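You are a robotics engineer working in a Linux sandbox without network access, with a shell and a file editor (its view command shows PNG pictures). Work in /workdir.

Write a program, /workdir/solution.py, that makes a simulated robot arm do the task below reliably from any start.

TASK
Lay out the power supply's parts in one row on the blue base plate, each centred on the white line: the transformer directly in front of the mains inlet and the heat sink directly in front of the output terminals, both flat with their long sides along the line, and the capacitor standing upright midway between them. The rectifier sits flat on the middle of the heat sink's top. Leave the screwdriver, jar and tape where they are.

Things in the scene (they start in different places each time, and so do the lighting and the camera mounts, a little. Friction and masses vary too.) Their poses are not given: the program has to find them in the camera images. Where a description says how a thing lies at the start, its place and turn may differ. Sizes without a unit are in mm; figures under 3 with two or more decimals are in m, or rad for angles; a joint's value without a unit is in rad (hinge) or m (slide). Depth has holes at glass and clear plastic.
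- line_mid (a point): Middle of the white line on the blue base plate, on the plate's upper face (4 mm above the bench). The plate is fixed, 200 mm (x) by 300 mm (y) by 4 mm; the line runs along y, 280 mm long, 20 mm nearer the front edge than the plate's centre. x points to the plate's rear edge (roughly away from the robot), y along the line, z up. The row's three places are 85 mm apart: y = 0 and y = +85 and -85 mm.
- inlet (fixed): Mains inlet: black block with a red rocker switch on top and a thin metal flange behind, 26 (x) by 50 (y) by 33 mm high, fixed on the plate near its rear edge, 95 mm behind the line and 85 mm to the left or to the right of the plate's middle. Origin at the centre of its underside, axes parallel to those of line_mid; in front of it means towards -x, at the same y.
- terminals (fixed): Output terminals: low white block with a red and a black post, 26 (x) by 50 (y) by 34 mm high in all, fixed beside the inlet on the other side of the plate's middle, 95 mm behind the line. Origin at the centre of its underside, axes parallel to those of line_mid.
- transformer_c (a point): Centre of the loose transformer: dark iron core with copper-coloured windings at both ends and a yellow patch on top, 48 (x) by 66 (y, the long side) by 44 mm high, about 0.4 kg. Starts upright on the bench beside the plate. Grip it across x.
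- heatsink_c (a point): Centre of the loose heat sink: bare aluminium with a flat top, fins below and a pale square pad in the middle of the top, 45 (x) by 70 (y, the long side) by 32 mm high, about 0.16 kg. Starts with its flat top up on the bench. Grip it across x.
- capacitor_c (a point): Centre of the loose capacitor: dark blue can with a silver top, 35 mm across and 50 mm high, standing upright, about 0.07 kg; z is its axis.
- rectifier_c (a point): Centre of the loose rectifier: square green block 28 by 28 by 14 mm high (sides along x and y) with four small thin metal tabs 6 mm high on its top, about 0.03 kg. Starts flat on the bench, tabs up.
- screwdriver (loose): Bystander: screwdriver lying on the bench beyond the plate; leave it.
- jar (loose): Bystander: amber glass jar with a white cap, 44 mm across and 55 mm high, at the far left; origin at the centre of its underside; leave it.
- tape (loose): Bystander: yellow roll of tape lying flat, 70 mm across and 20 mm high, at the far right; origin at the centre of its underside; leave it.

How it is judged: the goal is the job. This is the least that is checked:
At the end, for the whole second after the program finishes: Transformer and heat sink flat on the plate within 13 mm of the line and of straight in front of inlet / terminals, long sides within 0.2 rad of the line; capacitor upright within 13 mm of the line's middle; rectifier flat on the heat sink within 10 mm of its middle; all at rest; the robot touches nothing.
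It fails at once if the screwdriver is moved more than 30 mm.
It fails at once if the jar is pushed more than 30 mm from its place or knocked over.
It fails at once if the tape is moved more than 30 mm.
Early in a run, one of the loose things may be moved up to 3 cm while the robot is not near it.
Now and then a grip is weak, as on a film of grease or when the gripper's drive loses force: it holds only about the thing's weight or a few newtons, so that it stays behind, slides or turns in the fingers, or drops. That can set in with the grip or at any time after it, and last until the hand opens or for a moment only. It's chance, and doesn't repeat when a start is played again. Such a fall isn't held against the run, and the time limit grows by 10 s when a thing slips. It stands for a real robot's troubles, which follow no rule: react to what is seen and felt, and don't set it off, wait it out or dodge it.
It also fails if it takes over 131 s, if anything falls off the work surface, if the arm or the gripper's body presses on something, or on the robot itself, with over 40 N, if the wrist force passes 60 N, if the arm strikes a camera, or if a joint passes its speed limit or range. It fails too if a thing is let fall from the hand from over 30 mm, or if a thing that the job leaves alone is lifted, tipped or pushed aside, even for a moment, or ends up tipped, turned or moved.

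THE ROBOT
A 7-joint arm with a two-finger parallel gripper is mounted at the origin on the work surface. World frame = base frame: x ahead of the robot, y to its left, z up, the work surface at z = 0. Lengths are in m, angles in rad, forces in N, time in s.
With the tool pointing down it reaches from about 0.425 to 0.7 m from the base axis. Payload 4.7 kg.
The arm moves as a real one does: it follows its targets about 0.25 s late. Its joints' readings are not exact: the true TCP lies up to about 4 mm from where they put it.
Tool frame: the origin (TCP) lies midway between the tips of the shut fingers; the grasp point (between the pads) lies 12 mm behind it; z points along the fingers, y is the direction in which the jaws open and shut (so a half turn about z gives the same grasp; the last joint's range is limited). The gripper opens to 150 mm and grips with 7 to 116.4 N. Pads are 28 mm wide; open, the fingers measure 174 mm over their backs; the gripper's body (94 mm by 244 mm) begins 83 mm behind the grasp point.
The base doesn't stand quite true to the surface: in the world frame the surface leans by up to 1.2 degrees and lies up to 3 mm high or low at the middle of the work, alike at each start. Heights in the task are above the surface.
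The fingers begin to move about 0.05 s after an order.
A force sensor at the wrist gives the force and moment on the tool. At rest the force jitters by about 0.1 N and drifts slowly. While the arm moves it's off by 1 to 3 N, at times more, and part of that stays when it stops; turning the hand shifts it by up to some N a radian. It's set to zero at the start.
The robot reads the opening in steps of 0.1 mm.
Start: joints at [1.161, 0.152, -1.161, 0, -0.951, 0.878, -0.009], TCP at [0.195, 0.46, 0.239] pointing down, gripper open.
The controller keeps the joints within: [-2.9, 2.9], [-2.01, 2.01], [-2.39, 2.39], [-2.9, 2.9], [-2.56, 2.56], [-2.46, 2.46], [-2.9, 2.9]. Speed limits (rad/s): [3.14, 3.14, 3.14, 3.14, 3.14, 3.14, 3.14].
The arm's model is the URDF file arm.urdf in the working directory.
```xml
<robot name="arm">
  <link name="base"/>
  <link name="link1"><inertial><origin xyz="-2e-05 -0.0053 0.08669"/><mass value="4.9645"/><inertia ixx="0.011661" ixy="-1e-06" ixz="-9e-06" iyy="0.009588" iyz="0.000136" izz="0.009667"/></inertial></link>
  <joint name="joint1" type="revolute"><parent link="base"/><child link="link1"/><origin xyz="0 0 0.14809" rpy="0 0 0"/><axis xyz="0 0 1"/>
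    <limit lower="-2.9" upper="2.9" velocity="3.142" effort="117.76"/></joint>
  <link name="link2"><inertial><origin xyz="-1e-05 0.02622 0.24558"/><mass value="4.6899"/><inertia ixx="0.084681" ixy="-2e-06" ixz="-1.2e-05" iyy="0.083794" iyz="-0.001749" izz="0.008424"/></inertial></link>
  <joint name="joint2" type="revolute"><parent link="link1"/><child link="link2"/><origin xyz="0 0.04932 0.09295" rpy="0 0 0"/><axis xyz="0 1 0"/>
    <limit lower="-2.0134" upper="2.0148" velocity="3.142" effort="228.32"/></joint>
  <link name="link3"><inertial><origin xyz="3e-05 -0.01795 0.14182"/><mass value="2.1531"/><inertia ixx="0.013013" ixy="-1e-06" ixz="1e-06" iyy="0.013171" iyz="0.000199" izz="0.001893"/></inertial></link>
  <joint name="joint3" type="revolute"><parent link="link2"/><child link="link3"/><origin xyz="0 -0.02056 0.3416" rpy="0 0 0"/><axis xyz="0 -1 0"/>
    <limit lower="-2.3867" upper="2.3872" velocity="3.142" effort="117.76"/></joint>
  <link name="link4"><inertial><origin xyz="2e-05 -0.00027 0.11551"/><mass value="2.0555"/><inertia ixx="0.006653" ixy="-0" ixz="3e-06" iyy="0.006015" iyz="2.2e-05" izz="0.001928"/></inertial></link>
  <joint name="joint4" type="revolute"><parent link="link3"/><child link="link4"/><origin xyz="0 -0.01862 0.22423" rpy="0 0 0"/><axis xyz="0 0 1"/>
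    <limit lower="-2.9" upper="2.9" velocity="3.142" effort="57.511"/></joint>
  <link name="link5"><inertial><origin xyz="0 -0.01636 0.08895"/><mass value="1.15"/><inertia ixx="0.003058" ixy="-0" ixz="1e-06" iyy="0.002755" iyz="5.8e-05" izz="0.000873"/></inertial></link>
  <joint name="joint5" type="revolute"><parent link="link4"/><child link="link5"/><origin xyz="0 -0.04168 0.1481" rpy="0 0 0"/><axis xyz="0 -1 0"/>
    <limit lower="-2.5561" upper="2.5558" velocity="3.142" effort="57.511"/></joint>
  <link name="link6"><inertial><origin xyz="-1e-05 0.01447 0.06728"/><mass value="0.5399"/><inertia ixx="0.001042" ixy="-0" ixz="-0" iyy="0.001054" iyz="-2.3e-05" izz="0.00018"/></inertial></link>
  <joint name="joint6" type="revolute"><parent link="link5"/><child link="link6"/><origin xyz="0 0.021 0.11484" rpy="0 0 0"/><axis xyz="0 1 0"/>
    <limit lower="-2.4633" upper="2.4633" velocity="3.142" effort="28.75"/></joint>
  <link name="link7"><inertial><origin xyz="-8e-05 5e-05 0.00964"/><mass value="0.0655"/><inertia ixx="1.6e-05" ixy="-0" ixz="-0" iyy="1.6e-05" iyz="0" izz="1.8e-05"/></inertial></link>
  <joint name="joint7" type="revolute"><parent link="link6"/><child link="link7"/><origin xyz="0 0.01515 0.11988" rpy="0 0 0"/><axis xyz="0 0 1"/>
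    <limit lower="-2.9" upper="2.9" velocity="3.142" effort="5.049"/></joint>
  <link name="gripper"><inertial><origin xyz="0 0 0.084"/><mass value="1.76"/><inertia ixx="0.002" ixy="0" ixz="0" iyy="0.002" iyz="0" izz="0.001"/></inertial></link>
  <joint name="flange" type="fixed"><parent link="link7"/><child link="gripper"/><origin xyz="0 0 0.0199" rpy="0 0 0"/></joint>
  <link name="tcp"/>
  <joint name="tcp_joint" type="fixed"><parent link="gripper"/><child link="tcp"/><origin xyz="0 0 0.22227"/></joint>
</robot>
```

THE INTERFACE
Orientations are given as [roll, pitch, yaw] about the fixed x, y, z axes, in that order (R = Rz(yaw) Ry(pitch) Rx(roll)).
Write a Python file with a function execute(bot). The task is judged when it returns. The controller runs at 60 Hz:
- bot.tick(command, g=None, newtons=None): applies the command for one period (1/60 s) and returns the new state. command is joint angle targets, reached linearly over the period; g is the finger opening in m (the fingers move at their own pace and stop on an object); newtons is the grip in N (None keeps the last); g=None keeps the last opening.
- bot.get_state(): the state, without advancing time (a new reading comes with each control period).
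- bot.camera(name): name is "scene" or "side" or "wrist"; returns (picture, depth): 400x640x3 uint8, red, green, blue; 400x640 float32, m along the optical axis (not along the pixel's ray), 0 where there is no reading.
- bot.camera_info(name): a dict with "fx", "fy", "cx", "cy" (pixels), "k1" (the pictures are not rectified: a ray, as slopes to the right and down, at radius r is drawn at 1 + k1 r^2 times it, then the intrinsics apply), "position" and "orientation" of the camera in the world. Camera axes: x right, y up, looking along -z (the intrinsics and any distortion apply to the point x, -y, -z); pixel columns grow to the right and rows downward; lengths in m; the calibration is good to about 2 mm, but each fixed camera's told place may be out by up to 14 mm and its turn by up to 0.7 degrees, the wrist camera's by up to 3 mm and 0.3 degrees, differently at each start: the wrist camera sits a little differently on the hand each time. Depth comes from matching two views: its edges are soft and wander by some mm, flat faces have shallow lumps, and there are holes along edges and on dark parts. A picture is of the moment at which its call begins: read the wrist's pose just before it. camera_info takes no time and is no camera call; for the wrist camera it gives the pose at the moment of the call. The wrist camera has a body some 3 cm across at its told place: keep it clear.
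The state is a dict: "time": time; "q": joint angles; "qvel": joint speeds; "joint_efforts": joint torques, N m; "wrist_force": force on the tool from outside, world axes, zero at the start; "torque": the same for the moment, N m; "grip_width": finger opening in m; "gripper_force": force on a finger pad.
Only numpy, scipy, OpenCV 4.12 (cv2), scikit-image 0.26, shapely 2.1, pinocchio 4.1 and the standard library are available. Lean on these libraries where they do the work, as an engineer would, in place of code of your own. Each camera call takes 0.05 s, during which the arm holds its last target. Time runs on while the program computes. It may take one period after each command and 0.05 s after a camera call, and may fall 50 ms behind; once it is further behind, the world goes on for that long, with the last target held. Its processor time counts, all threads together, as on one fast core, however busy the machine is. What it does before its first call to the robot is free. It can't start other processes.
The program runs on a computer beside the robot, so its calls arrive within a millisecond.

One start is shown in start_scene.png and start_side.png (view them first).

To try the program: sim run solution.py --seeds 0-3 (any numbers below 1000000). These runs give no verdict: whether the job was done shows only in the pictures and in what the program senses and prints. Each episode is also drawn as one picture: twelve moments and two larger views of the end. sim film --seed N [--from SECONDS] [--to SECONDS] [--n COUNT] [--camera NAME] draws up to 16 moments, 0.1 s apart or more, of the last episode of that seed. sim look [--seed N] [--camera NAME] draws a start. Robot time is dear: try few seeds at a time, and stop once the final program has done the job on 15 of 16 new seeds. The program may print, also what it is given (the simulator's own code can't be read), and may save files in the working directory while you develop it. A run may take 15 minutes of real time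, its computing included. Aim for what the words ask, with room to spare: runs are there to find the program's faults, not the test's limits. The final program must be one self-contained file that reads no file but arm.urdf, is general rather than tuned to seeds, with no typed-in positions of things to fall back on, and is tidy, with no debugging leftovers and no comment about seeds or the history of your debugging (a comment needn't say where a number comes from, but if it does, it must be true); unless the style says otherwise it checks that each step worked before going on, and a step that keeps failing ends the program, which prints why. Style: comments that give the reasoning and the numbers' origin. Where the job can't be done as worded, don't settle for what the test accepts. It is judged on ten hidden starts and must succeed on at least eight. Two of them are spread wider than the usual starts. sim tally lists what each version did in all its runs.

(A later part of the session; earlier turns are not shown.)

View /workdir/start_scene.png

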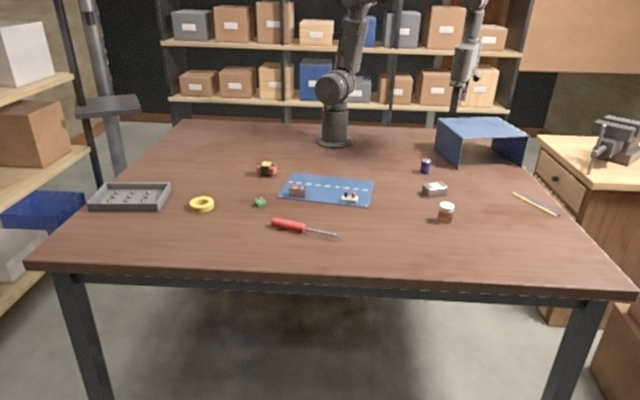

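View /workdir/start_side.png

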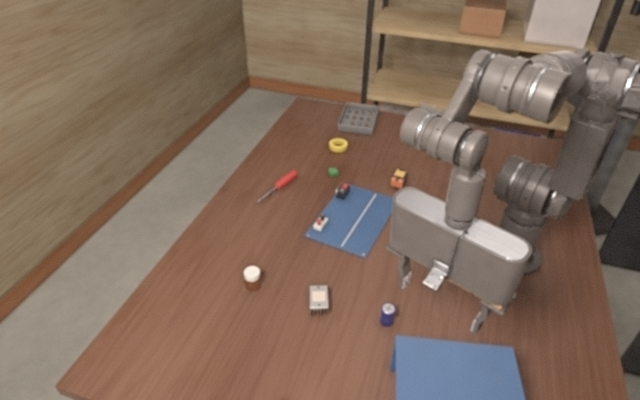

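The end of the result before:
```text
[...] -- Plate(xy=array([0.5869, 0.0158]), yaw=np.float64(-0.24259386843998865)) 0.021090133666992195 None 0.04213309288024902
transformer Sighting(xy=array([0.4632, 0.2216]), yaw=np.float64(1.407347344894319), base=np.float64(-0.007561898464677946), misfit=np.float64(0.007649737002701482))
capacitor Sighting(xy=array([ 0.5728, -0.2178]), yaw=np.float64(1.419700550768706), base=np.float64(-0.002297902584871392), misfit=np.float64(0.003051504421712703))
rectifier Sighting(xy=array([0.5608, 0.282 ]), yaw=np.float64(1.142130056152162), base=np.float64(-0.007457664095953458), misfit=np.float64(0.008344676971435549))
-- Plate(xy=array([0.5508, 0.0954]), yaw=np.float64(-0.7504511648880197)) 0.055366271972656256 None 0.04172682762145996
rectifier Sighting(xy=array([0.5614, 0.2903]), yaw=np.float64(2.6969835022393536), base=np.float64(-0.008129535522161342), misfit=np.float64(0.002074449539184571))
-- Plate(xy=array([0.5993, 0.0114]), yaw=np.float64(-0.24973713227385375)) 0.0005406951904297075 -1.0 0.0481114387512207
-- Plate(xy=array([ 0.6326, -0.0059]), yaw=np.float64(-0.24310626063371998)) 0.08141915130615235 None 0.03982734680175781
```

```bash
cd /workdir; python - <<'E'
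s=open('solution.py').read()
s=s.replace("""                misfit += abs(np.median(self.height[pixels]) - part.height)
""","""                # Heights are measured about twice as well as outlines.
                misfit += 2 * abs(np.median(self.height[pixels]) - part.height)
""").replace("s.misfit < 0.009)","s.misfit < 0.011)").replace("""        # The nearest look-alike is the jar: 9 mm wider and 5 mm higher than the capacitor.
""","""        # The capacitor's look-alikes, the jar and the transformer's core, score over 13 mm.
""").replace("largest difference from the part's true measures","how far size and height are from the part's true ones")
open('solution.py','w').write(s)
E
cat > dev/run.sh <<'E'
cd /workdir; cat solution.py dev/tail.py > dev/rec.py; sim run dev/rec.py --seeds $1 | sed 's/np.float64//g; s/array//g'
E
sh dev/run.sh 0-1
```

```text
seed 0: ran (94.59 s, 1.04 s of it while the program computed)
  peaks (forces smoothed over 0.04 s; joint_speed as a share of its limit): {'wrist_N': 29.45, 'joint_speed': 0.65}
  printed:
    dev/r_189727.pk
    0.0-4.8 survey [] Plate(xy=([ 0.5795, -0.1276]), yaw=(-0.28330694360457453))
    4.8-6.2 measure_plate [] None [ 0.5082 -0.1071  0.2618 -0.2829] w0.1500 g0.0 fz4.8
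    6.2-7.8 locate ['transformer'] Sighting(xy=([0.6519, 0.1858]), yaw=(0.7104755856083036), base=(-0.005782238418713663), misfit=(0.0008644470243984181))
    7.8-10.5 pick ['transformer'] True [0.652  0.1862 0.0084 0.7084] w0.0485 g24.5 fz4.8
    10.5-14.3 carry ['transformer'] True [ 0.5555 -0.2085  0.0539  1.2871] w0.0480 g25.0 fz3.2
    14.3-16.6 set_down ['transformer', 0.0163] None [ 0.5557 -0.2096  0.022   1.2867] w0.0480 g11.7 fz6.4
    17.5-19.2 inspect [] {'transformer': (([-1.5,  7.1]), 0.014)}
    19.2-21.1 locate ['transformer'] Sighting(xy=([ 0.5542, -0.2089]), yaw=(1.2805525143409378), base=(0.002167181618483595), misfit=(0.0011058250339951031))
    21.1-23.7 pick ['transformer'] True [ 0.5547 -0.2093  0.0164  1.2797] w0.0480 g25.0 fz6.1
    23.7-25.2 carry ['transformer'] True [ 0.5545 -0.2169  0.055   1.2865] w0.0480 g25.0 fz3.2
    25.2-27.1 set_down ['transformer', 0.0163] None [ 0.5592 -0.2193  0.048   1.2866] w0.0004 g9.4 fz48.1
    28.2-29.9 inspect [] {'transformer': (([-30.8,  -3.8]), 0.02)}
    29.9-32.0 locate ['transformer'] Sighting(xy=([ 0.5232, -0.2101]), yaw=(1.3420563555035547), base=(0.00213837305838023), misfit=(0.0009652673939267095))
    32.0-34.5 pick ['transformer'] True [ 0.5236 -0.2102  0.0164  1.3411] w0.0482 g24.7 fz5.3
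    34.5-36.1 carry ['transformer'] True [ 0.5539 -0.2169  0.054   1.2887] w0.0482 g24.7 fz3.6
    36.1-38.5 set_down ['transformer', 0.0163] None [ 0.5551 -0.2171  0.0164  1.2864] w0.0484 g11.6 fz8.7
    39.4-41.3 inspect [] {'transformer': (([-0.2, -0.8]), -0.05)}
    41.3-43.2 locate ['heat sink'] Sighting(xy=([0.3423, 0.3617]), yaw=(0.9972311896664765), base=(-0.007191345875459363), misfit=(0.0015585428286768385))
    43.2-46.3 pick ['heat sink'] True [0.3428 0.3614 0.0021 0.9957] w0.0449 g20.0 fz5.3
    46.3-50.7 carry ['heat sink'] True [ 0.6022 -0.0525  0.0409  1.2867] w0.0449 g20.0 fz4.0
    50.7-52.8 set_down ['heat sink', 0.0104] None [ 0.603  -0.0532  0.0108  1.2862] w0.0450 g8.0 fz7.6
    53.6-55.4 inspect [] {'transformer': (([-0.5, -1.5]), -0.086), 'heat sink': (([-1.1, -1.7]), -0.019)}
    55.4-57.2 locate ['transformer'] Sighting(xy=([ 0.5525, -0.2173]), yaw=(1.222562048446408), base=(0.0023054820118261904), misfit=(0.00110019520528426))
    57.2-59.9 pick ['transformer'] True [ 0.5537 -0.2178  0.0165  1.2225] w0.0481 g24.8 fz5.1
    59.9-61.5 carry ['transformer'] True [ 0.5557 -0.2163  0.0551  1.2855] w0.0481 g24.8 fz2.7
    61.5-63.9 set_down ['transformer', 0.0163] None [ 0.5559 -0.2163  0.0165  1.2865] w0.0482 g11.6 fz8.3
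    64.8-66.6 inspect [] {'transformer': (([0.6, 1.6]), -0.063), 'heat sink': (([-1.2, -1.6]), -0.026)}
    66.6-68.4 locate ['capacitor'] Sighting(xy=([ 0.3193, -0.3769]), yaw=(1.8479156486332677), base=(0.0013245823205845636), misfit=(0.003004174086717694))
    68.4-71.2 pick ['capacitor'] True [ 0.3194 -0.3771  0.0185 -0.2466] w0.0346 g15.0 fz5.3
    71.2-75.0 carry ['capacitor'] True [ 0.5787 -0.1339  0.0598  1.2882] w0.0346 g15.0 fz4.4
    75.0-77.3 set_down ['capacitor', 0.0188] None [ 0.5794 -0.1349  0.0199  1.2864] w0.0347 g8.0 fz7.7
    78.2-79.9 inspect [] {'transformer': (([-0.1,  0.3]), 0.037), 'heat sink': (([-0. , -2.4]), 0.003), 'capacitor': (([-0.9, -2.1]), 0.0)}
    79.9-82.2 locate ['rectifier'] Sighting(xy=([ 0.4956, -0.3461]), yaw=(0.9271580950643117), base=(-0.0003209535784194986), misfit=(0.001721776962280274))
    82.2-84.9 pick ['rectifier'] True [ 0.4957 -0.3461  0.0039  0.9273] w0.0279 g15.0 fz6.7
    84.9-88.6 carry ['rectifier'] True [ 0.6019 -0.0548  0.0561  1.2867] w0.0279 g15.0 fz4.5
    88.6-90.7 set_down ['rectifier', 0.0374] None [ 0.6029 -0.0553  0.0367  1.2866] w0.0279 g8.0 fz7.3
    91.4-93.1 inspect [] {'transformer': (([-0.4,  0.9]), 0.014), 'heat sink': (([-0.5, -1.6]), 0.008), 'capacitor': (([-0.3, -2.4]), 0.0), 'rectifier': (([ 0.5, -2.5]), 0.0)}
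    transformer: in place, 1.0 mm and 0.01 rad off
    heat sink: in place, 1.7 mm and 0.01 rad off
    capacitor: in place, 2.4 mm and 0.00 rad off
    rectifier: in place, 2.5 mm and 0.00 rad off
seed 1: ran (71.31 s, 0.88 s of it while the program computed)
  peaks (forces smoothed over 0.04 s; joint_speed as a share of its limit): {'wrist_N': 9.05, 'joint_speed': 0.61}
  printed:
    dev/r_419756.pk
    0.0-4.8 survey [] Plate(xy=([ 0.5923, -0.0043]), yaw=(0.27429991641608886))
    4.8-6.4 measure_plate [] None [ 0.5201 -0.0242  0.2608  0.2745] w0.1500 g0.0 fz5.4
    6.4-8.4 locate ['transformer'] Sighting(xy=([0.4475, 0.3315]), yaw=(2.3940089142474617), base=(-0.00864288343213658), misfit=(0.001661095745771786))
    8.4-11.1 pick ['transformer'] True [0.4481 0.332  0.0057 2.3942] w0.0480 g25.0 fz6.7
    11.1-15.2 carry ['transformer'] True [ 0.6145 -0.0862  0.0518  1.8465] w0.0480 g25.0 fz4.8
    15.2-16.3 set_down ['transformer', 0.0144] None [ 0.6151 -0.0874  0.0222  1.8463] w0.0480 g11.7 fz10.6
    17.1-18.9 inspect [] {'transformer': (([-0.5,  6.8]), 0.006)}
    18.9-20.8 locate ['transformer'] Sighting(xy=([ 0.6105, -0.0887]), yaw=(1.8724256522516485), base=(-0.00019623552163823554), misfit=(0.0020920221494467456))
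    20.8-23.8 pick ['transformer'] True [ 0.6127 -0.089   0.014   1.8717] w0.0480 g24.9 fz4.5
    23.8-25.3 carry ['transformer'] True [ 0.617  -0.094   0.0526  1.848 ] w0.0480 g25.0 fz3.5
    25.3-27.5 set_down ['transformer', 0.0142] None [ 0.6176 -0.0943  0.0164  1.8466] w0.0480 g11.7 fz9.3
    28.4-30.2 inspect [] {'transformer': (([ 0.4, -1.5]), 0.004)}
    30.2-32.1 locate ['heat sink'] Sighting(xy=([0.5905, 0.3378]), yaw=(1.8453606451729594), base=(-0.00841958563258493), misfit=(0.001955126987664417))
    32.1-35.0 pick ['heat sink'] True [0.5911 0.3382 0.0008 1.8454] w0.0449 g20.0 fz5.4
    35.0-37.9 carry ['heat sink'] True [0.5706 0.0718 0.0382 1.8465] w0.0449 g20.0 fz4.1
    37.9-40.1 set_down ['heat sink', 0.0075] None [0.5707 0.0707 0.0078 1.846 ] w0.0450 g8.0 fz9.7
    40.9-42.7 inspect [] {'transformer': (([-0.7, -1.9]), 0.01), 'heat sink': (([-2.4,  0.8]), 0.005)}
    42.7-44.2 locate ['capacitor'] Sighting(xy=([ 0.6529, -0.2098]), yaw=(0.4200404583195363), base=(-0.0015969584847898358), misfit=(0.003212666020584863))
    44.2-46.9 pick ['capacitor'] True [ 0.6532 -0.2099  0.0156  0.4201] w0.0346 g15.0 fz4.5
    46.9-50.9 carry ['capacitor'] True [ 0.5943 -0.0121  0.0571  1.845 ] w0.0346 g15.0 fz4.4
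    50.9-53.2 set_down ['capacitor', 0.0163] None [ 0.5945 -0.0108  0.0174  1.8459] w0.0347 g8.0 fz9.0
    54.1-55.8 inspect [] {'transformer': (([ 0. , -1.4]), 0.014), 'heat sink': (([-2.8,  1. ]), 0.008), 'capacitor': (([-0.2, -0.3]), 0.0)}
    55.8-57.8 locate ['rectifier'] Sighting(xy=([ 0.3806, -0.3524]), yaw=(2.7031436601568157), base=(-0.0010620146577640117), misfit=(0.0012234592437744135))
    57.8-60.5 pick ['rectifier'] True [ 0.3806 -0.3525  0.003   1.1325] w0.0279 g15.0 fz6.6
    60.5-65.3 carry ['rectifier'] True [0.5686 0.0697 0.0534 1.8444] w0.0279 g15.0 fz4.0
    65.3-67.4 set_down ['rectifier', 0.0346] None [0.5686 0.0707 0.0344 1.8461] w0.0281 g8.0 fz7.1
    68.1-69.9 inspect [] {'transformer': (([-0.3, -1.5]), -0.008), 'heat sink': (([-2.6,  0.9]), 0.002), 'capacitor': (([-0.3, -0.1]), 0.0), 'rectifier': (([-1.2, -2. ]), 0.0)}
    transformer: in place, 1.5 mm and 0.01 rad off
    heat sink: in place, 2.8 mm and 0.00 rad off
    capacitor: in place, 0.3 mm and 0.00 rad off
    rectifier: in place, 2.3 mm and 0.00 rad off
seed 0 drawn, picture: /workdir/pics/film_9_0.png
seed 1 drawn, picture: /workdir/pics/film_9_1.png
2 run
```

View /workdir/pics/film_9_0.png

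```bash
cd /workdir; cat > dev/lg.py <<'E'
import sys,pickle;sys.path.insert(0,'.')
from solution import *
np.set_printoptions(precision=1,suppress=True,linewidth=200)
r=pickle.load(open(f'dev/r_{sys.argv[1]}.pk','rb'))
class B:
    def get_state(s):return r['log'][0][1]
a=Arm(B());t0,t1,k=map(float,sys.argv[2:5])
for c,s in [l for l in r['log'] if t0<=l[1]['time']<=t1][::int(k)]:
    print('%.2f'%s['time'],a.forward(c).translation*1000,a.forward(np.array(s['q'])).translation*1000,s['wrist_force'],'%.1f %.1f'%(s['grip_width']*1000,s['gripper_force']))
E
python dev/lg.py 189727 23.6 27.2 4; echo; python dev/lg.py 189727 14.0 17.2 4;echo;  python dev/lg.py 419756 14.9 16.9 4; sim film --seed 0 --from 24 --to 27.5 --n 12 --camera side
```

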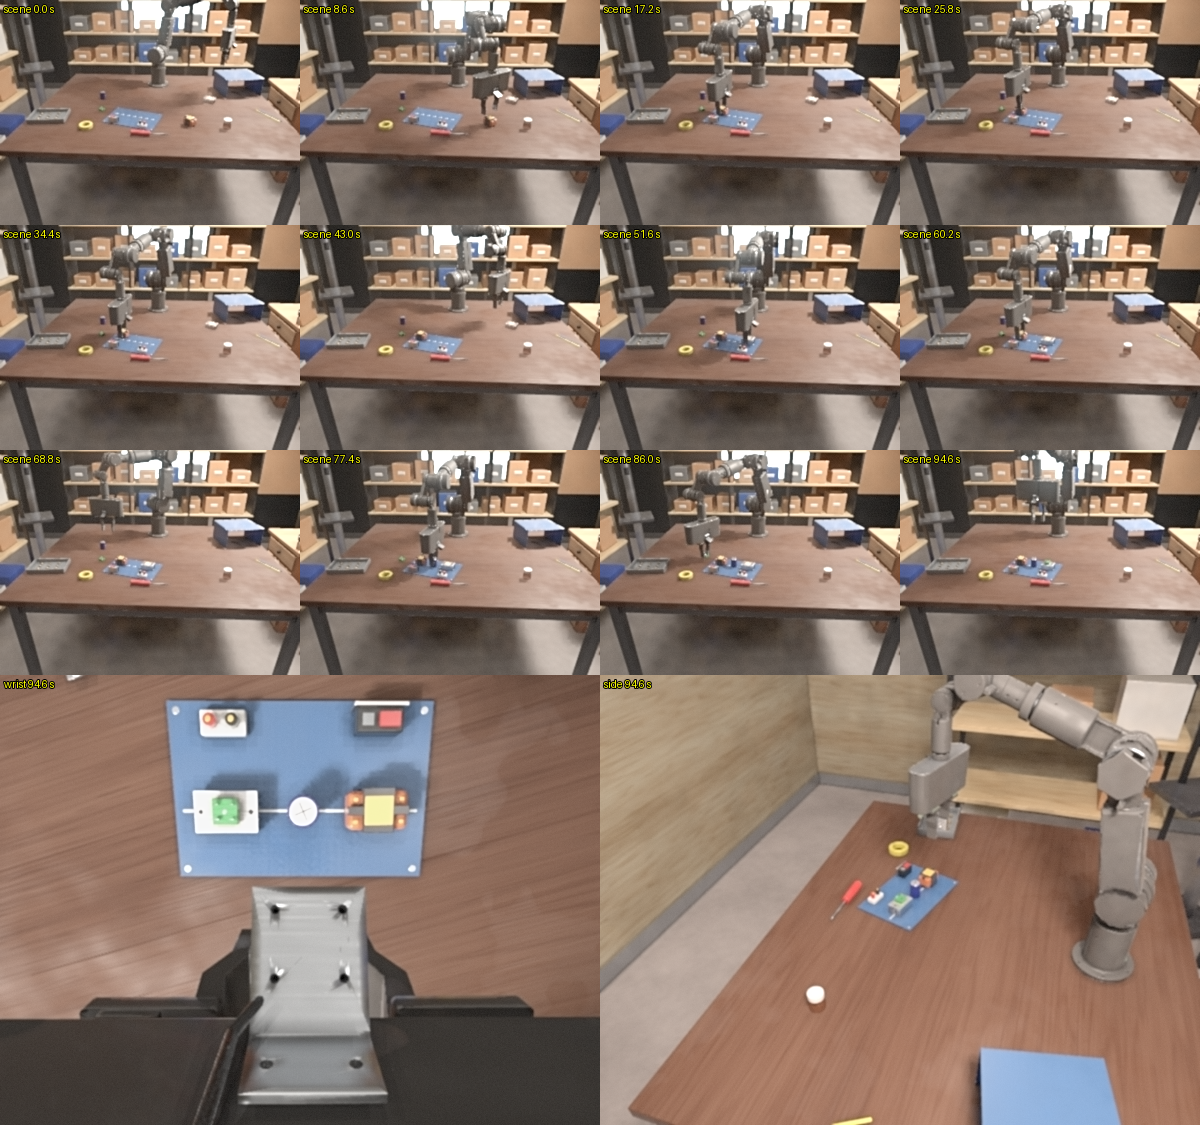

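```text
23.60 [ 554.2 -208.9   16.2] [ 554.7 -209.3   16.4] [ 1.4 -0.7  4.6] 48.6 0.0
23.67 [ 554.2 -208.9   16.2] [ 554.7 -209.3   16.4] [-0.9 -0.   3.6] 48.0 25.0
23.73 [ 554.2 -208.9   16.2] [ 554.7 -209.3   16.4] [-0.6 -0.2  2.3] 48.0 25.0
23.80 [ 554.2 -208.9   16.3] [ 554.7 -209.3   16.4] [-0.4 -0.1  2.3] 48.0 25.0
23.87 [ 554.2 -208.9   17.9] [ 554.7 -209.3   16.4] [-0.5  0.1  2.7] 48.0 25.0
23.93 [ 554.2 -208.9   22.3] [ 554.7 -209.3   16.4] [-0.4  0.1  2.6] 48.0 25.0
24.00 [ 554.2 -208.9   28.7] [ 554.7 -209.3   16.4] [-0.5  0.1  2.5] 48.0 25.0
24.07 [ 554.2 -208.9   35.3] [ 554.6 -209.3   16.4] [ 0.8 -0.1  1.3] 48.0 25.0
24.13 [ 554.2 -208.9   42. ] [ 552.4 -208.4   16.6] [ 1.8 -0.2 -2. ] 48.0 25.0
24.20 [ 554.2 -208.9   48.3] [ 547.3 -206.5   18.7] [-1.   0.5 -4.5] 48.0 25.0
24.27 [ 554.2 -208.9   52.5] [ 544.9 -205.6   25.4] [-3.1  1.5 -2.5] 48.0 25.0
24.33 [ 554.2 -208.9   53.9] [ 549.5 -207.4   33.7] [-1.  -0.3 -0.5] 48.0 25.0
24.40 [ 554.2 -208.9   54. ] [ 555.2 -209.5   41.4] [ 1.5 -0.3 -2. ] 48.0 25.0
24.47 [ 554.2 -209.    54. ] [ 556.4 -210.    46.9] [-0.2 -0.5  0.3] 48.0 25.0
24.53 [ 554.3 -209.5   54. ] [ 554.7 -209.4   49.4] [-0.9  0.2 -0.7] 48.0 25.0
24.60 [ 554.4 -211.    54. ] [ 553.8 -209.    50.7] [-0.7  0.8 -1.2] 48.0 25.0
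24.67 [ 554.6 -213.4   54.1] [ 553.7 -209.    51.7] [-1.1  1.  -1.4] 48.0 25.0
24.73 [ 554.8 -215.7   54.1] [ 554.3 -209.2   52.7] [-1.1  0.3 -1.9] 48.0 25.0
24.80 [ 555.  -216.9   54.1] [ 554.8 -209.8   53.9] [-1.1  1.  -1.7] 48.0 25.0
24.87 [ 555.  -217.2   54.1] [ 555.4 -211.4   55.2] [-0.3  1.  -1.9] 48.0 25.0
24.93 [ 555.  -217.2   54.1] [ 555.6 -213.4   56.4] [-0.3  0.8 -1.7] 48.0 25.0
25.00 [ 555.  -217.2   54.1] [ 555.5 -215.3   57.2] [-0.9 -0.6 -1.4] 48.0 25.0
25.07 [ 555.  -217.2   54.1] [ 555.6 -216.1   57.1] [ 0.3  0.3 -1.6] 48.0 25.0
25.13 [ 555.  -217.2   54.1] [ 555.1 -216.6   56.2] [-0.2 -0.1 -2. ] 48.0 25.0
25.20 [ 555.  -217.2   54.1] [ 554.6 -216.8   55.4] [-0.3  0.2 -1.9] 48.0 25.0
25.27 [ 555.  -217.2   54.1] [ 554.5 -217.    55. ] [-0.3 -0.1 -1.8] 48.0 11.7
25.33 [ 555.  -217.2   54.1] [ 554.4 -217.1   54.6] [-0.6  0.3 -1.9] 48.0 11.7
25.40 [ 555.  -217.2   53.2] [ 554.3 -217.2   54.4] [-0.3  0.4 -1.8] 48.0 11.7
25.47 [ 555.  -217.2   50.7] [ 554.3 -217.2   54.2] [-0.1  0.4 -1.7] 48.0 11.7
25.53 [ 555.  -217.2   47.4] [ 554.4 -217.3   54.3] [-0.6  0.4  1.1] 48.0 11.7
25.60 [ 555.  -217.2   44.1] [ 555.  -217.5   53.9] [ 0.  -0.   2.2] 39.1 0.0
25.67 [ 555.  -217.2   40.8] [ 555.7 -217.8   53.3] [-1.1  0.5  3.4] 12.2 0.0
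25.73 [ 555.  -217.2   37.4] [ 557.5 -218.5   52.1] [-1.3  0.9  3.8] 3.1 0.0
25.80 [ 555.  -217.2   34.1] [ 559.3 -219.2   49.8] [ 0.5 -0.4  3.3] 0.7 0.0
25.87 [ 555.  -217.2   32.4] [ 559.2 -219.3   48. ] [-0.1 -1.1 20.3] 0.4 11.0
25.93 [ 555.  -217.2   47.9] [ 559.2 -219.3   48. ] [-1.1  0.2 27.2] 0.4 12.0
26.00 [ 555.  -217.2   47.9] [ 559.2 -219.3   48. ] [-1.5  0.5 29.8] 0.4 13.5
26.07 [ 555.  -217.2   47.9] [ 559.2 -219.3   48. ] [-1.5  0.5 29.8] 0.4 13.4
26.13 [ 555.  -217.2   47.9] [ 559.2 -219.3   48. ] [-0.1  0.  28.3] 0.4 12.8
26.20 [ 555.  -217.2   47.9] [ 559.2 -219.3   48. ] [-0.2 -0.1 25.5] 0.4 11.4
26.27 [ 555.  -217.2   47.9] [ 559.2 -219.3   48. ] [-0.1 -0.1 23.7] 0.4 10.5
26.33 [ 555.  -217.2   47.9] [ 559.2 -219.3   48. ] [-0.1 -0.2 22.7] 0.4 9.9
26.40 [ 555.  -217.2   47.9] [ 559.2 -219.3   48. ] [-0.2 -0.2 22.5] 0.4 9.9
26.47 [ 555.  -217.2   47.9] [ 559.2 -219.3   48. ] [-0.1 -0.2 22.1] 0.4 9.6
26.53 [ 555.  -217.2   47.9] [ 559.2 -219.3   48. ] [-0.1 -0.2 21.8] 0.4 9.5
26.60 [ 555.  -217.2   47.9] [ 559.2 -219.3   48. ] [-0.2 -0.2 21.7] 0.4 9.4
26.67 [ 555.  -217.2   47.9] [ 559.2 -219.3   48. ] [-0.1 -0.2 21.6] 0.4 9.4
26.73 [ 555.  -217.2   47.9] [ 559.2 -219.3   48. ] [-0.2 -0.2 21.6] 0.4 9.4
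26.80 [ 555.  -217.2   47.9] [ 559.2 -219.3   48. ] [-0.2 -0.3 21.5] 0.4 9.4
26.87 [ 555.  -217.2   47.9] [ 559.2 -219.3   48. ] [-0.2 -0.2 21.5] 0.4 9.4
26.93 [ 555.  -217.2   47.9] [ 559.2 -219.3   48. ] [-0.1 -0.2 21.5] 0.4 9.4
27.00 [ 555.  -217.2   47.9] [ 559.2 -219.3   48. ] [-0.2 -0.2 21.5] 0.4 9.4
27.07 [ 555.  -217.2   47.9] [ 559.2 -219.3   48. ] [-0.2 -0.3 21.5] 0.4 9.4
27.13 [ 555.  -217.2   47.9] [ 559.2 -219.3   48. ] [-0.2 -0.3 21.5] 0.4 9.4
27.20 [ 555.  -217.2   47.9] [ 559.6 -219.4   48. ] [-0.2 -0.3 21.5] 1.3 9.5

14.01 [ 555.7 -209.4   54. ] [ 556.3 -204.    55.6] [-1.  -0.3 -1.5] 48.0 25.0
14.07 [ 555.7 -209.4   54. ] [ 555.4 -206.1   54.6] [-0.1  0.3 -1.2] 48.0 25.0
14.14 [ 555.7 -209.4   54. ] [ 554.5 -207.1   53.7] [-0.6  0.7 -2.2] 48.0 25.0
14.21 [ 555.7 -209.4   54. ] [ 554.2 -207.9   53.6] [-0.6  0.4 -1.8] 48.0 25.0
14.28 [ 555.7 -209.4   54. ] [ 555.  -208.3   53.7] [-0.3  0.  -1.7] 48.0 25.0
14.34 [ 555.7 -209.4   54. ] [ 555.6 -208.6   53.9] [-0.2  0.3 -1.5] 48.0 11.7
14.41 [ 555.7 -209.4   54. ] [ 555.8 -208.9   53.9] [-0.2  0.1 -1.6] 48.0 11.7
14.47 [ 555.7 -209.4   53.2] [ 555.7 -209.1   53.9] [-0.2  0.2 -1.6] 48.0 11.7
14.54 [ 555.7 -209.4   50.7] [ 555.6 -209.1   53.9] [-0.5  0.2 -1.6] 48.0 11.7
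14.61 [ 555.7 -209.4   47.4] [ 555.7 -209.2   53.6] [-0.4  0.  -1.5] 48.0 11.7
14.68 [ 555.7 -209.4   44. ] [ 555.9 -209.4   53.2] [-0.3  0.3 -1.7] 48.0 11.7
14.74 [ 555.7 -209.4   40.7] [ 556.3 -209.6   52.4] [-0.8  0.2 -1.8] 48.0 11.7
14.81 [ 555.7 -209.4   37.4] [ 557.4 -210.    51.3] [-0.3  0.8 -0.5] 48.0 11.7
14.88 [ 555.7 -209.4   34. ] [ 559.  -210.6   49. ] [ 0.  -0.6 -1.2] 48.0 11.7
14.94 [ 555.7 -209.4   30.7] [ 559.1 -210.7   45.1] [ 0.2 -0.5 -1.8] 48.0 11.7
15.01 [ 555.7 -209.4   27.4] [ 557.4 -210.1   40.8] [-1.1 -0.1 -2.2] 48.0 11.7
15.07 [ 555.7 -209.4   24.1] [ 556.3 -209.6   36.8] [-1.   0.6 -1.3] 48.0 11.7
15.14 [ 555.7 -209.4   21.4] [ 556.  -209.5   33.1] [-1.5  0.6 -1.7] 48.0 11.7
15.21 [ 555.7 -209.4   20.4] [ 556.1 -209.6   29.7] [-0.4 -0.1 -1.4] 48.0 11.7
15.28 [ 555.7 -209.4   20.3] [ 555.8 -209.5   26.5] [-0.2  0.2 -2.3] 48.0 11.7
15.34 [ 555.7 -209.4   20.3] [ 555.6 -209.4   24.1] [-0.7  0.2 -2.7] 48.0 11.7
15.41 [ 555.7 -209.4   20.3] [ 555.6 -209.4   22.6] [-0.4 -0.1 -1.8] 48.0 11.7
15.47 [ 555.7 -209.4   20.3] [ 555.7 -209.4   22.4] [-1.  -0.4 -0.4] 48.0 11.7
15.54 [ 555.7 -209.4   20.3] [ 555.8 -209.4   22.3] [-1.   0.1  2.9] 48.0 11.7
15.61 [ 555.7 -209.4   20.3] [ 555.8 -209.4   22.2] [-1.   0.2  5. ] 48.0 11.7
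15.68 [ 555.7 -209.4   20.3] [ 555.8 -209.5   22.2] [-0.7  0.1  5.5] 48.0 11.7
15.74 [ 555.7 -209.4   20.3] [ 555.7 -209.6   22. ] [-1.  -0.5  6. ] 48.0 11.7
15.81 [ 555.7 -209.4   20.3] [ 555.7 -209.6   22. ] [-1.3 -0.9  6.2] 48.0 11.7
15.88 [ 555.7 -209.4   20.3] [ 555.7 -209.6   22. ] [-1.3 -0.8  6.2] 48.0 11.7
15.94 [ 555.7 -209.4   20.3] [ 555.7 -209.6   22. ] [-1.3 -0.7  6.3] 48.0 11.7
16.01 [ 555.7 -209.4   20.3] [ 555.7 -209.6   22. ] [-1.3 -0.6  6.4] 48.0 11.7
16.07 [ 555.7 -209.4   20.3] [ 555.7 -209.6   22. ] [-1.3 -0.6  6.4] 48.0 11.7
16.14 [ 555.7 -209.4   20.3] [ 555.7 -209.6   22. ] [-1.2 -0.7  6.3] 48.0 11.7
16.21 [ 555.7 -209.4   20.3] [ 555.7 -209.6   22. ] [-1.4 -0.7  6.3] 48.0 11.7
16.27 [ 555.7 -209.4   20.3] [ 555.7 -209.6   22. ] [-1.3 -0.7  6.4] 48.0 11.7
16.34 [ 555.7 -209.4   20.3] [ 555.7 -209.6   22. ] [-1.3 -0.7  6.3] 48.0 11.7
16.41 [ 555.7 -209.4   20.3] [ 555.7 -209.6   22. ] [-1.4 -0.7  6.4] 48.0 11.7
16.48 [ 555.7 -209.4   20.3] [ 555.7 -209.6   22. ] [-1.3 -0.6  6.3] 48.0 11.7
16.54 [ 555.7 -209.4   22. ] [ 555.7 -209.6   22. ] [-1.3 -0.7  6.3] 48.0 11.7
16.61 [ 555.7 -209.4   22. ] [ 555.7 -209.6   22. ] [-1.2 -0.7  6.2] 48.0 11.7
16.68 [ 555.7 -209.4   22. ] [ 555.7 -209.6   22. ] [-1.3 -0.6  6.4] 48.0 25.0
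16.74 [ 555.7 -209.4   22. ] [ 555.6 -209.2   21.4] [0.  1.1 1.7] 55.3 0.0
16.81 [ 555.7 -209.4   22. ] [ 555.5 -209.4   21.8] [-0.5  0.2  3.1] 64.6 0.0
16.88 [ 555.7 -209.4   22. ] [ 555.9 -209.4   21.6] [0.3 0.5 2.5] 67.1 0.0
16.94 [ 555.7 -209.4   22.1] [ 555.7 -209.5   21.6] [-0.6 -0.1  2.3] 67.8 0.0
17.01 [ 555.7 -209.4   24.1] [ 556.1 -209.5   21.8] [0.2 0.  2.9] 68.0 0.0
17.07 [ 555.7 -209.4   31.6] [ 555.8 -209.5   21.5] [-0.5  0.2  2.6] 68.0 0.0
17.14 [ 555.7 -209.4   43.7] [ 556.1 -209.5   21.8] [0.2 0.5 3.4] 68.0 0.0

14.90 [614.8 -87.3  51.9] [612.9 -82.6  51.6] [ 0.9  0.4 -1.7] 48.0 25.0
14.97 [614.8 -87.3  51.9] [613.6 -84.3  51.7] [ 0.5  0.6 -1.4] 48.0 25.0
15.03 [614.8 -87.3  51.9] [614.  -85.3  51.8] [ 0.8  0.4 -1.6] 48.0 25.0
15.10 [614.8 -87.3  51.9] [614.3 -85.9  51.8] [ 0.5  0.5 -1.5] 48.0 25.0
15.17 [614.8 -87.3  51.9] [614.5 -86.3  51.8] [ 0.5  0.7 -1.5] 48.0 11.7
15.23 [614.8 -87.3  51.8] [614.6 -86.6  51.9] [ 0.5  0.9 -1.7] 48.0 11.7
15.30 [614.8 -87.3  51. ] [614.7 -86.7  51.9] [ 0.4  1.1 -1.9] 48.0 11.7
15.37 [614.8 -87.3  48.5] [614.7 -86.9  51.8] [ 0.7  0.7 -1.6] 48.0 11.7
15.43 [614.8 -87.3  45.2] [615.  -87.1  51.8] [ 1.7 -0.2 -2.4] 48.0 11.7
15.50 [614.8 -87.3  41.9] [614.5 -87.   50.8] [ 0.6  1.2 -2.1] 48.0 11.7
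15.57 [614.8 -87.3  38.5] [614.6 -87.1  50.3] [ 0.1  0.9 -1.5] 48.0 11.7
15.63 [614.8 -87.3  35.2] [615.9 -87.3  49.2] [-0.1  0.8 -1.4] 48.0 11.7
15.70 [614.8 -87.3  31.9] [617.8 -87.6  46.9] [ 0.4  0.4 -1.3] 48.0 11.7
15.77 [614.8 -87.3  28.5] [618.9 -87.8  42.9] [ 2.3  1.7 -3.1] 48.0 11.7
15.83 [614.8 -87.3  25.2] [617.4 -87.6  38.8] [ 0.4  0.8 -2. ] 48.0 11.7
15.90 [614.8 -87.3  21.9] [615.9 -87.4  34.7] [ 0.2  1.1 -2.9] 48.0 11.7
15.97 [614.8 -87.3  19.3] [615.3 -87.3  30.9] [ 0.2  0.7 -1.2] 48.0 11.7
16.03 [614.8 -87.3  18.4] [615.3 -87.3  27.5] [ 0.2  0.7 -1.6] 48.0 11.7
16.10 [614.8 -87.3  18.4] [615.1 -87.3  24.4] [ 0.1  0.4 -2.2] 48.0 11.7
16.17 [614.8 -87.3  18.4] [614.8 -87.3  22.2] [-1.1  0.3 10.6] 48.0 11.7
16.23 [614.8 -87.3  22.2] [615.1 -87.4  22.2] [0.2 0.8 9. ] 48.0 11.7
16.30 [614.8 -87.3  22.2] [615.1 -87.4  22.2] [0.2 1.1 5.8] 48.0 11.7
16.37 [614.8 -87.3  22.2] [615.1 -87.3  22.1] [0.7 0.9 4.3] 48.8 0.0
16.43 [614.8 -87.3  22.2] [614.7 -87.2  21.3] [0.3 1.1 1.8] 58.4 0.0
16.50 [614.8 -87.3  22.2] [615.  -87.3  22. ] [0.7 0.8 3.4] 65.6 0.0
16.57 [614.8 -87.3  22.2] [615.3 -87.3  21.6] [0.6 1.2 2.2] 67.4 0.0
16.63 [614.8 -87.3  22.4] [615.2 -87.4  21.7] [0.2 1.2 3. ] 67.8 0.0
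16.70 [614.8 -87.3  25.6] [615.6 -87.4  21.8] [0.7 1.2 3.1] 68.0 0.0
16.77 [614.8 -87.3  34.5] [615.3 -87.4  21.6] [0.  1.  2.6] 68.0 0.0
16.83 [614.8 -87.3  47.2] [615.7 -87.4  21.8] [0.7 1.2 3.1] 68.0 0.0
16.90 [614.8 -87.3  60.5] [613.6 -87.1  22. ] [ 2.2  0.5 -0.1] 68.0 0.0
picture: /workdir/pics/part_0_0.png
```

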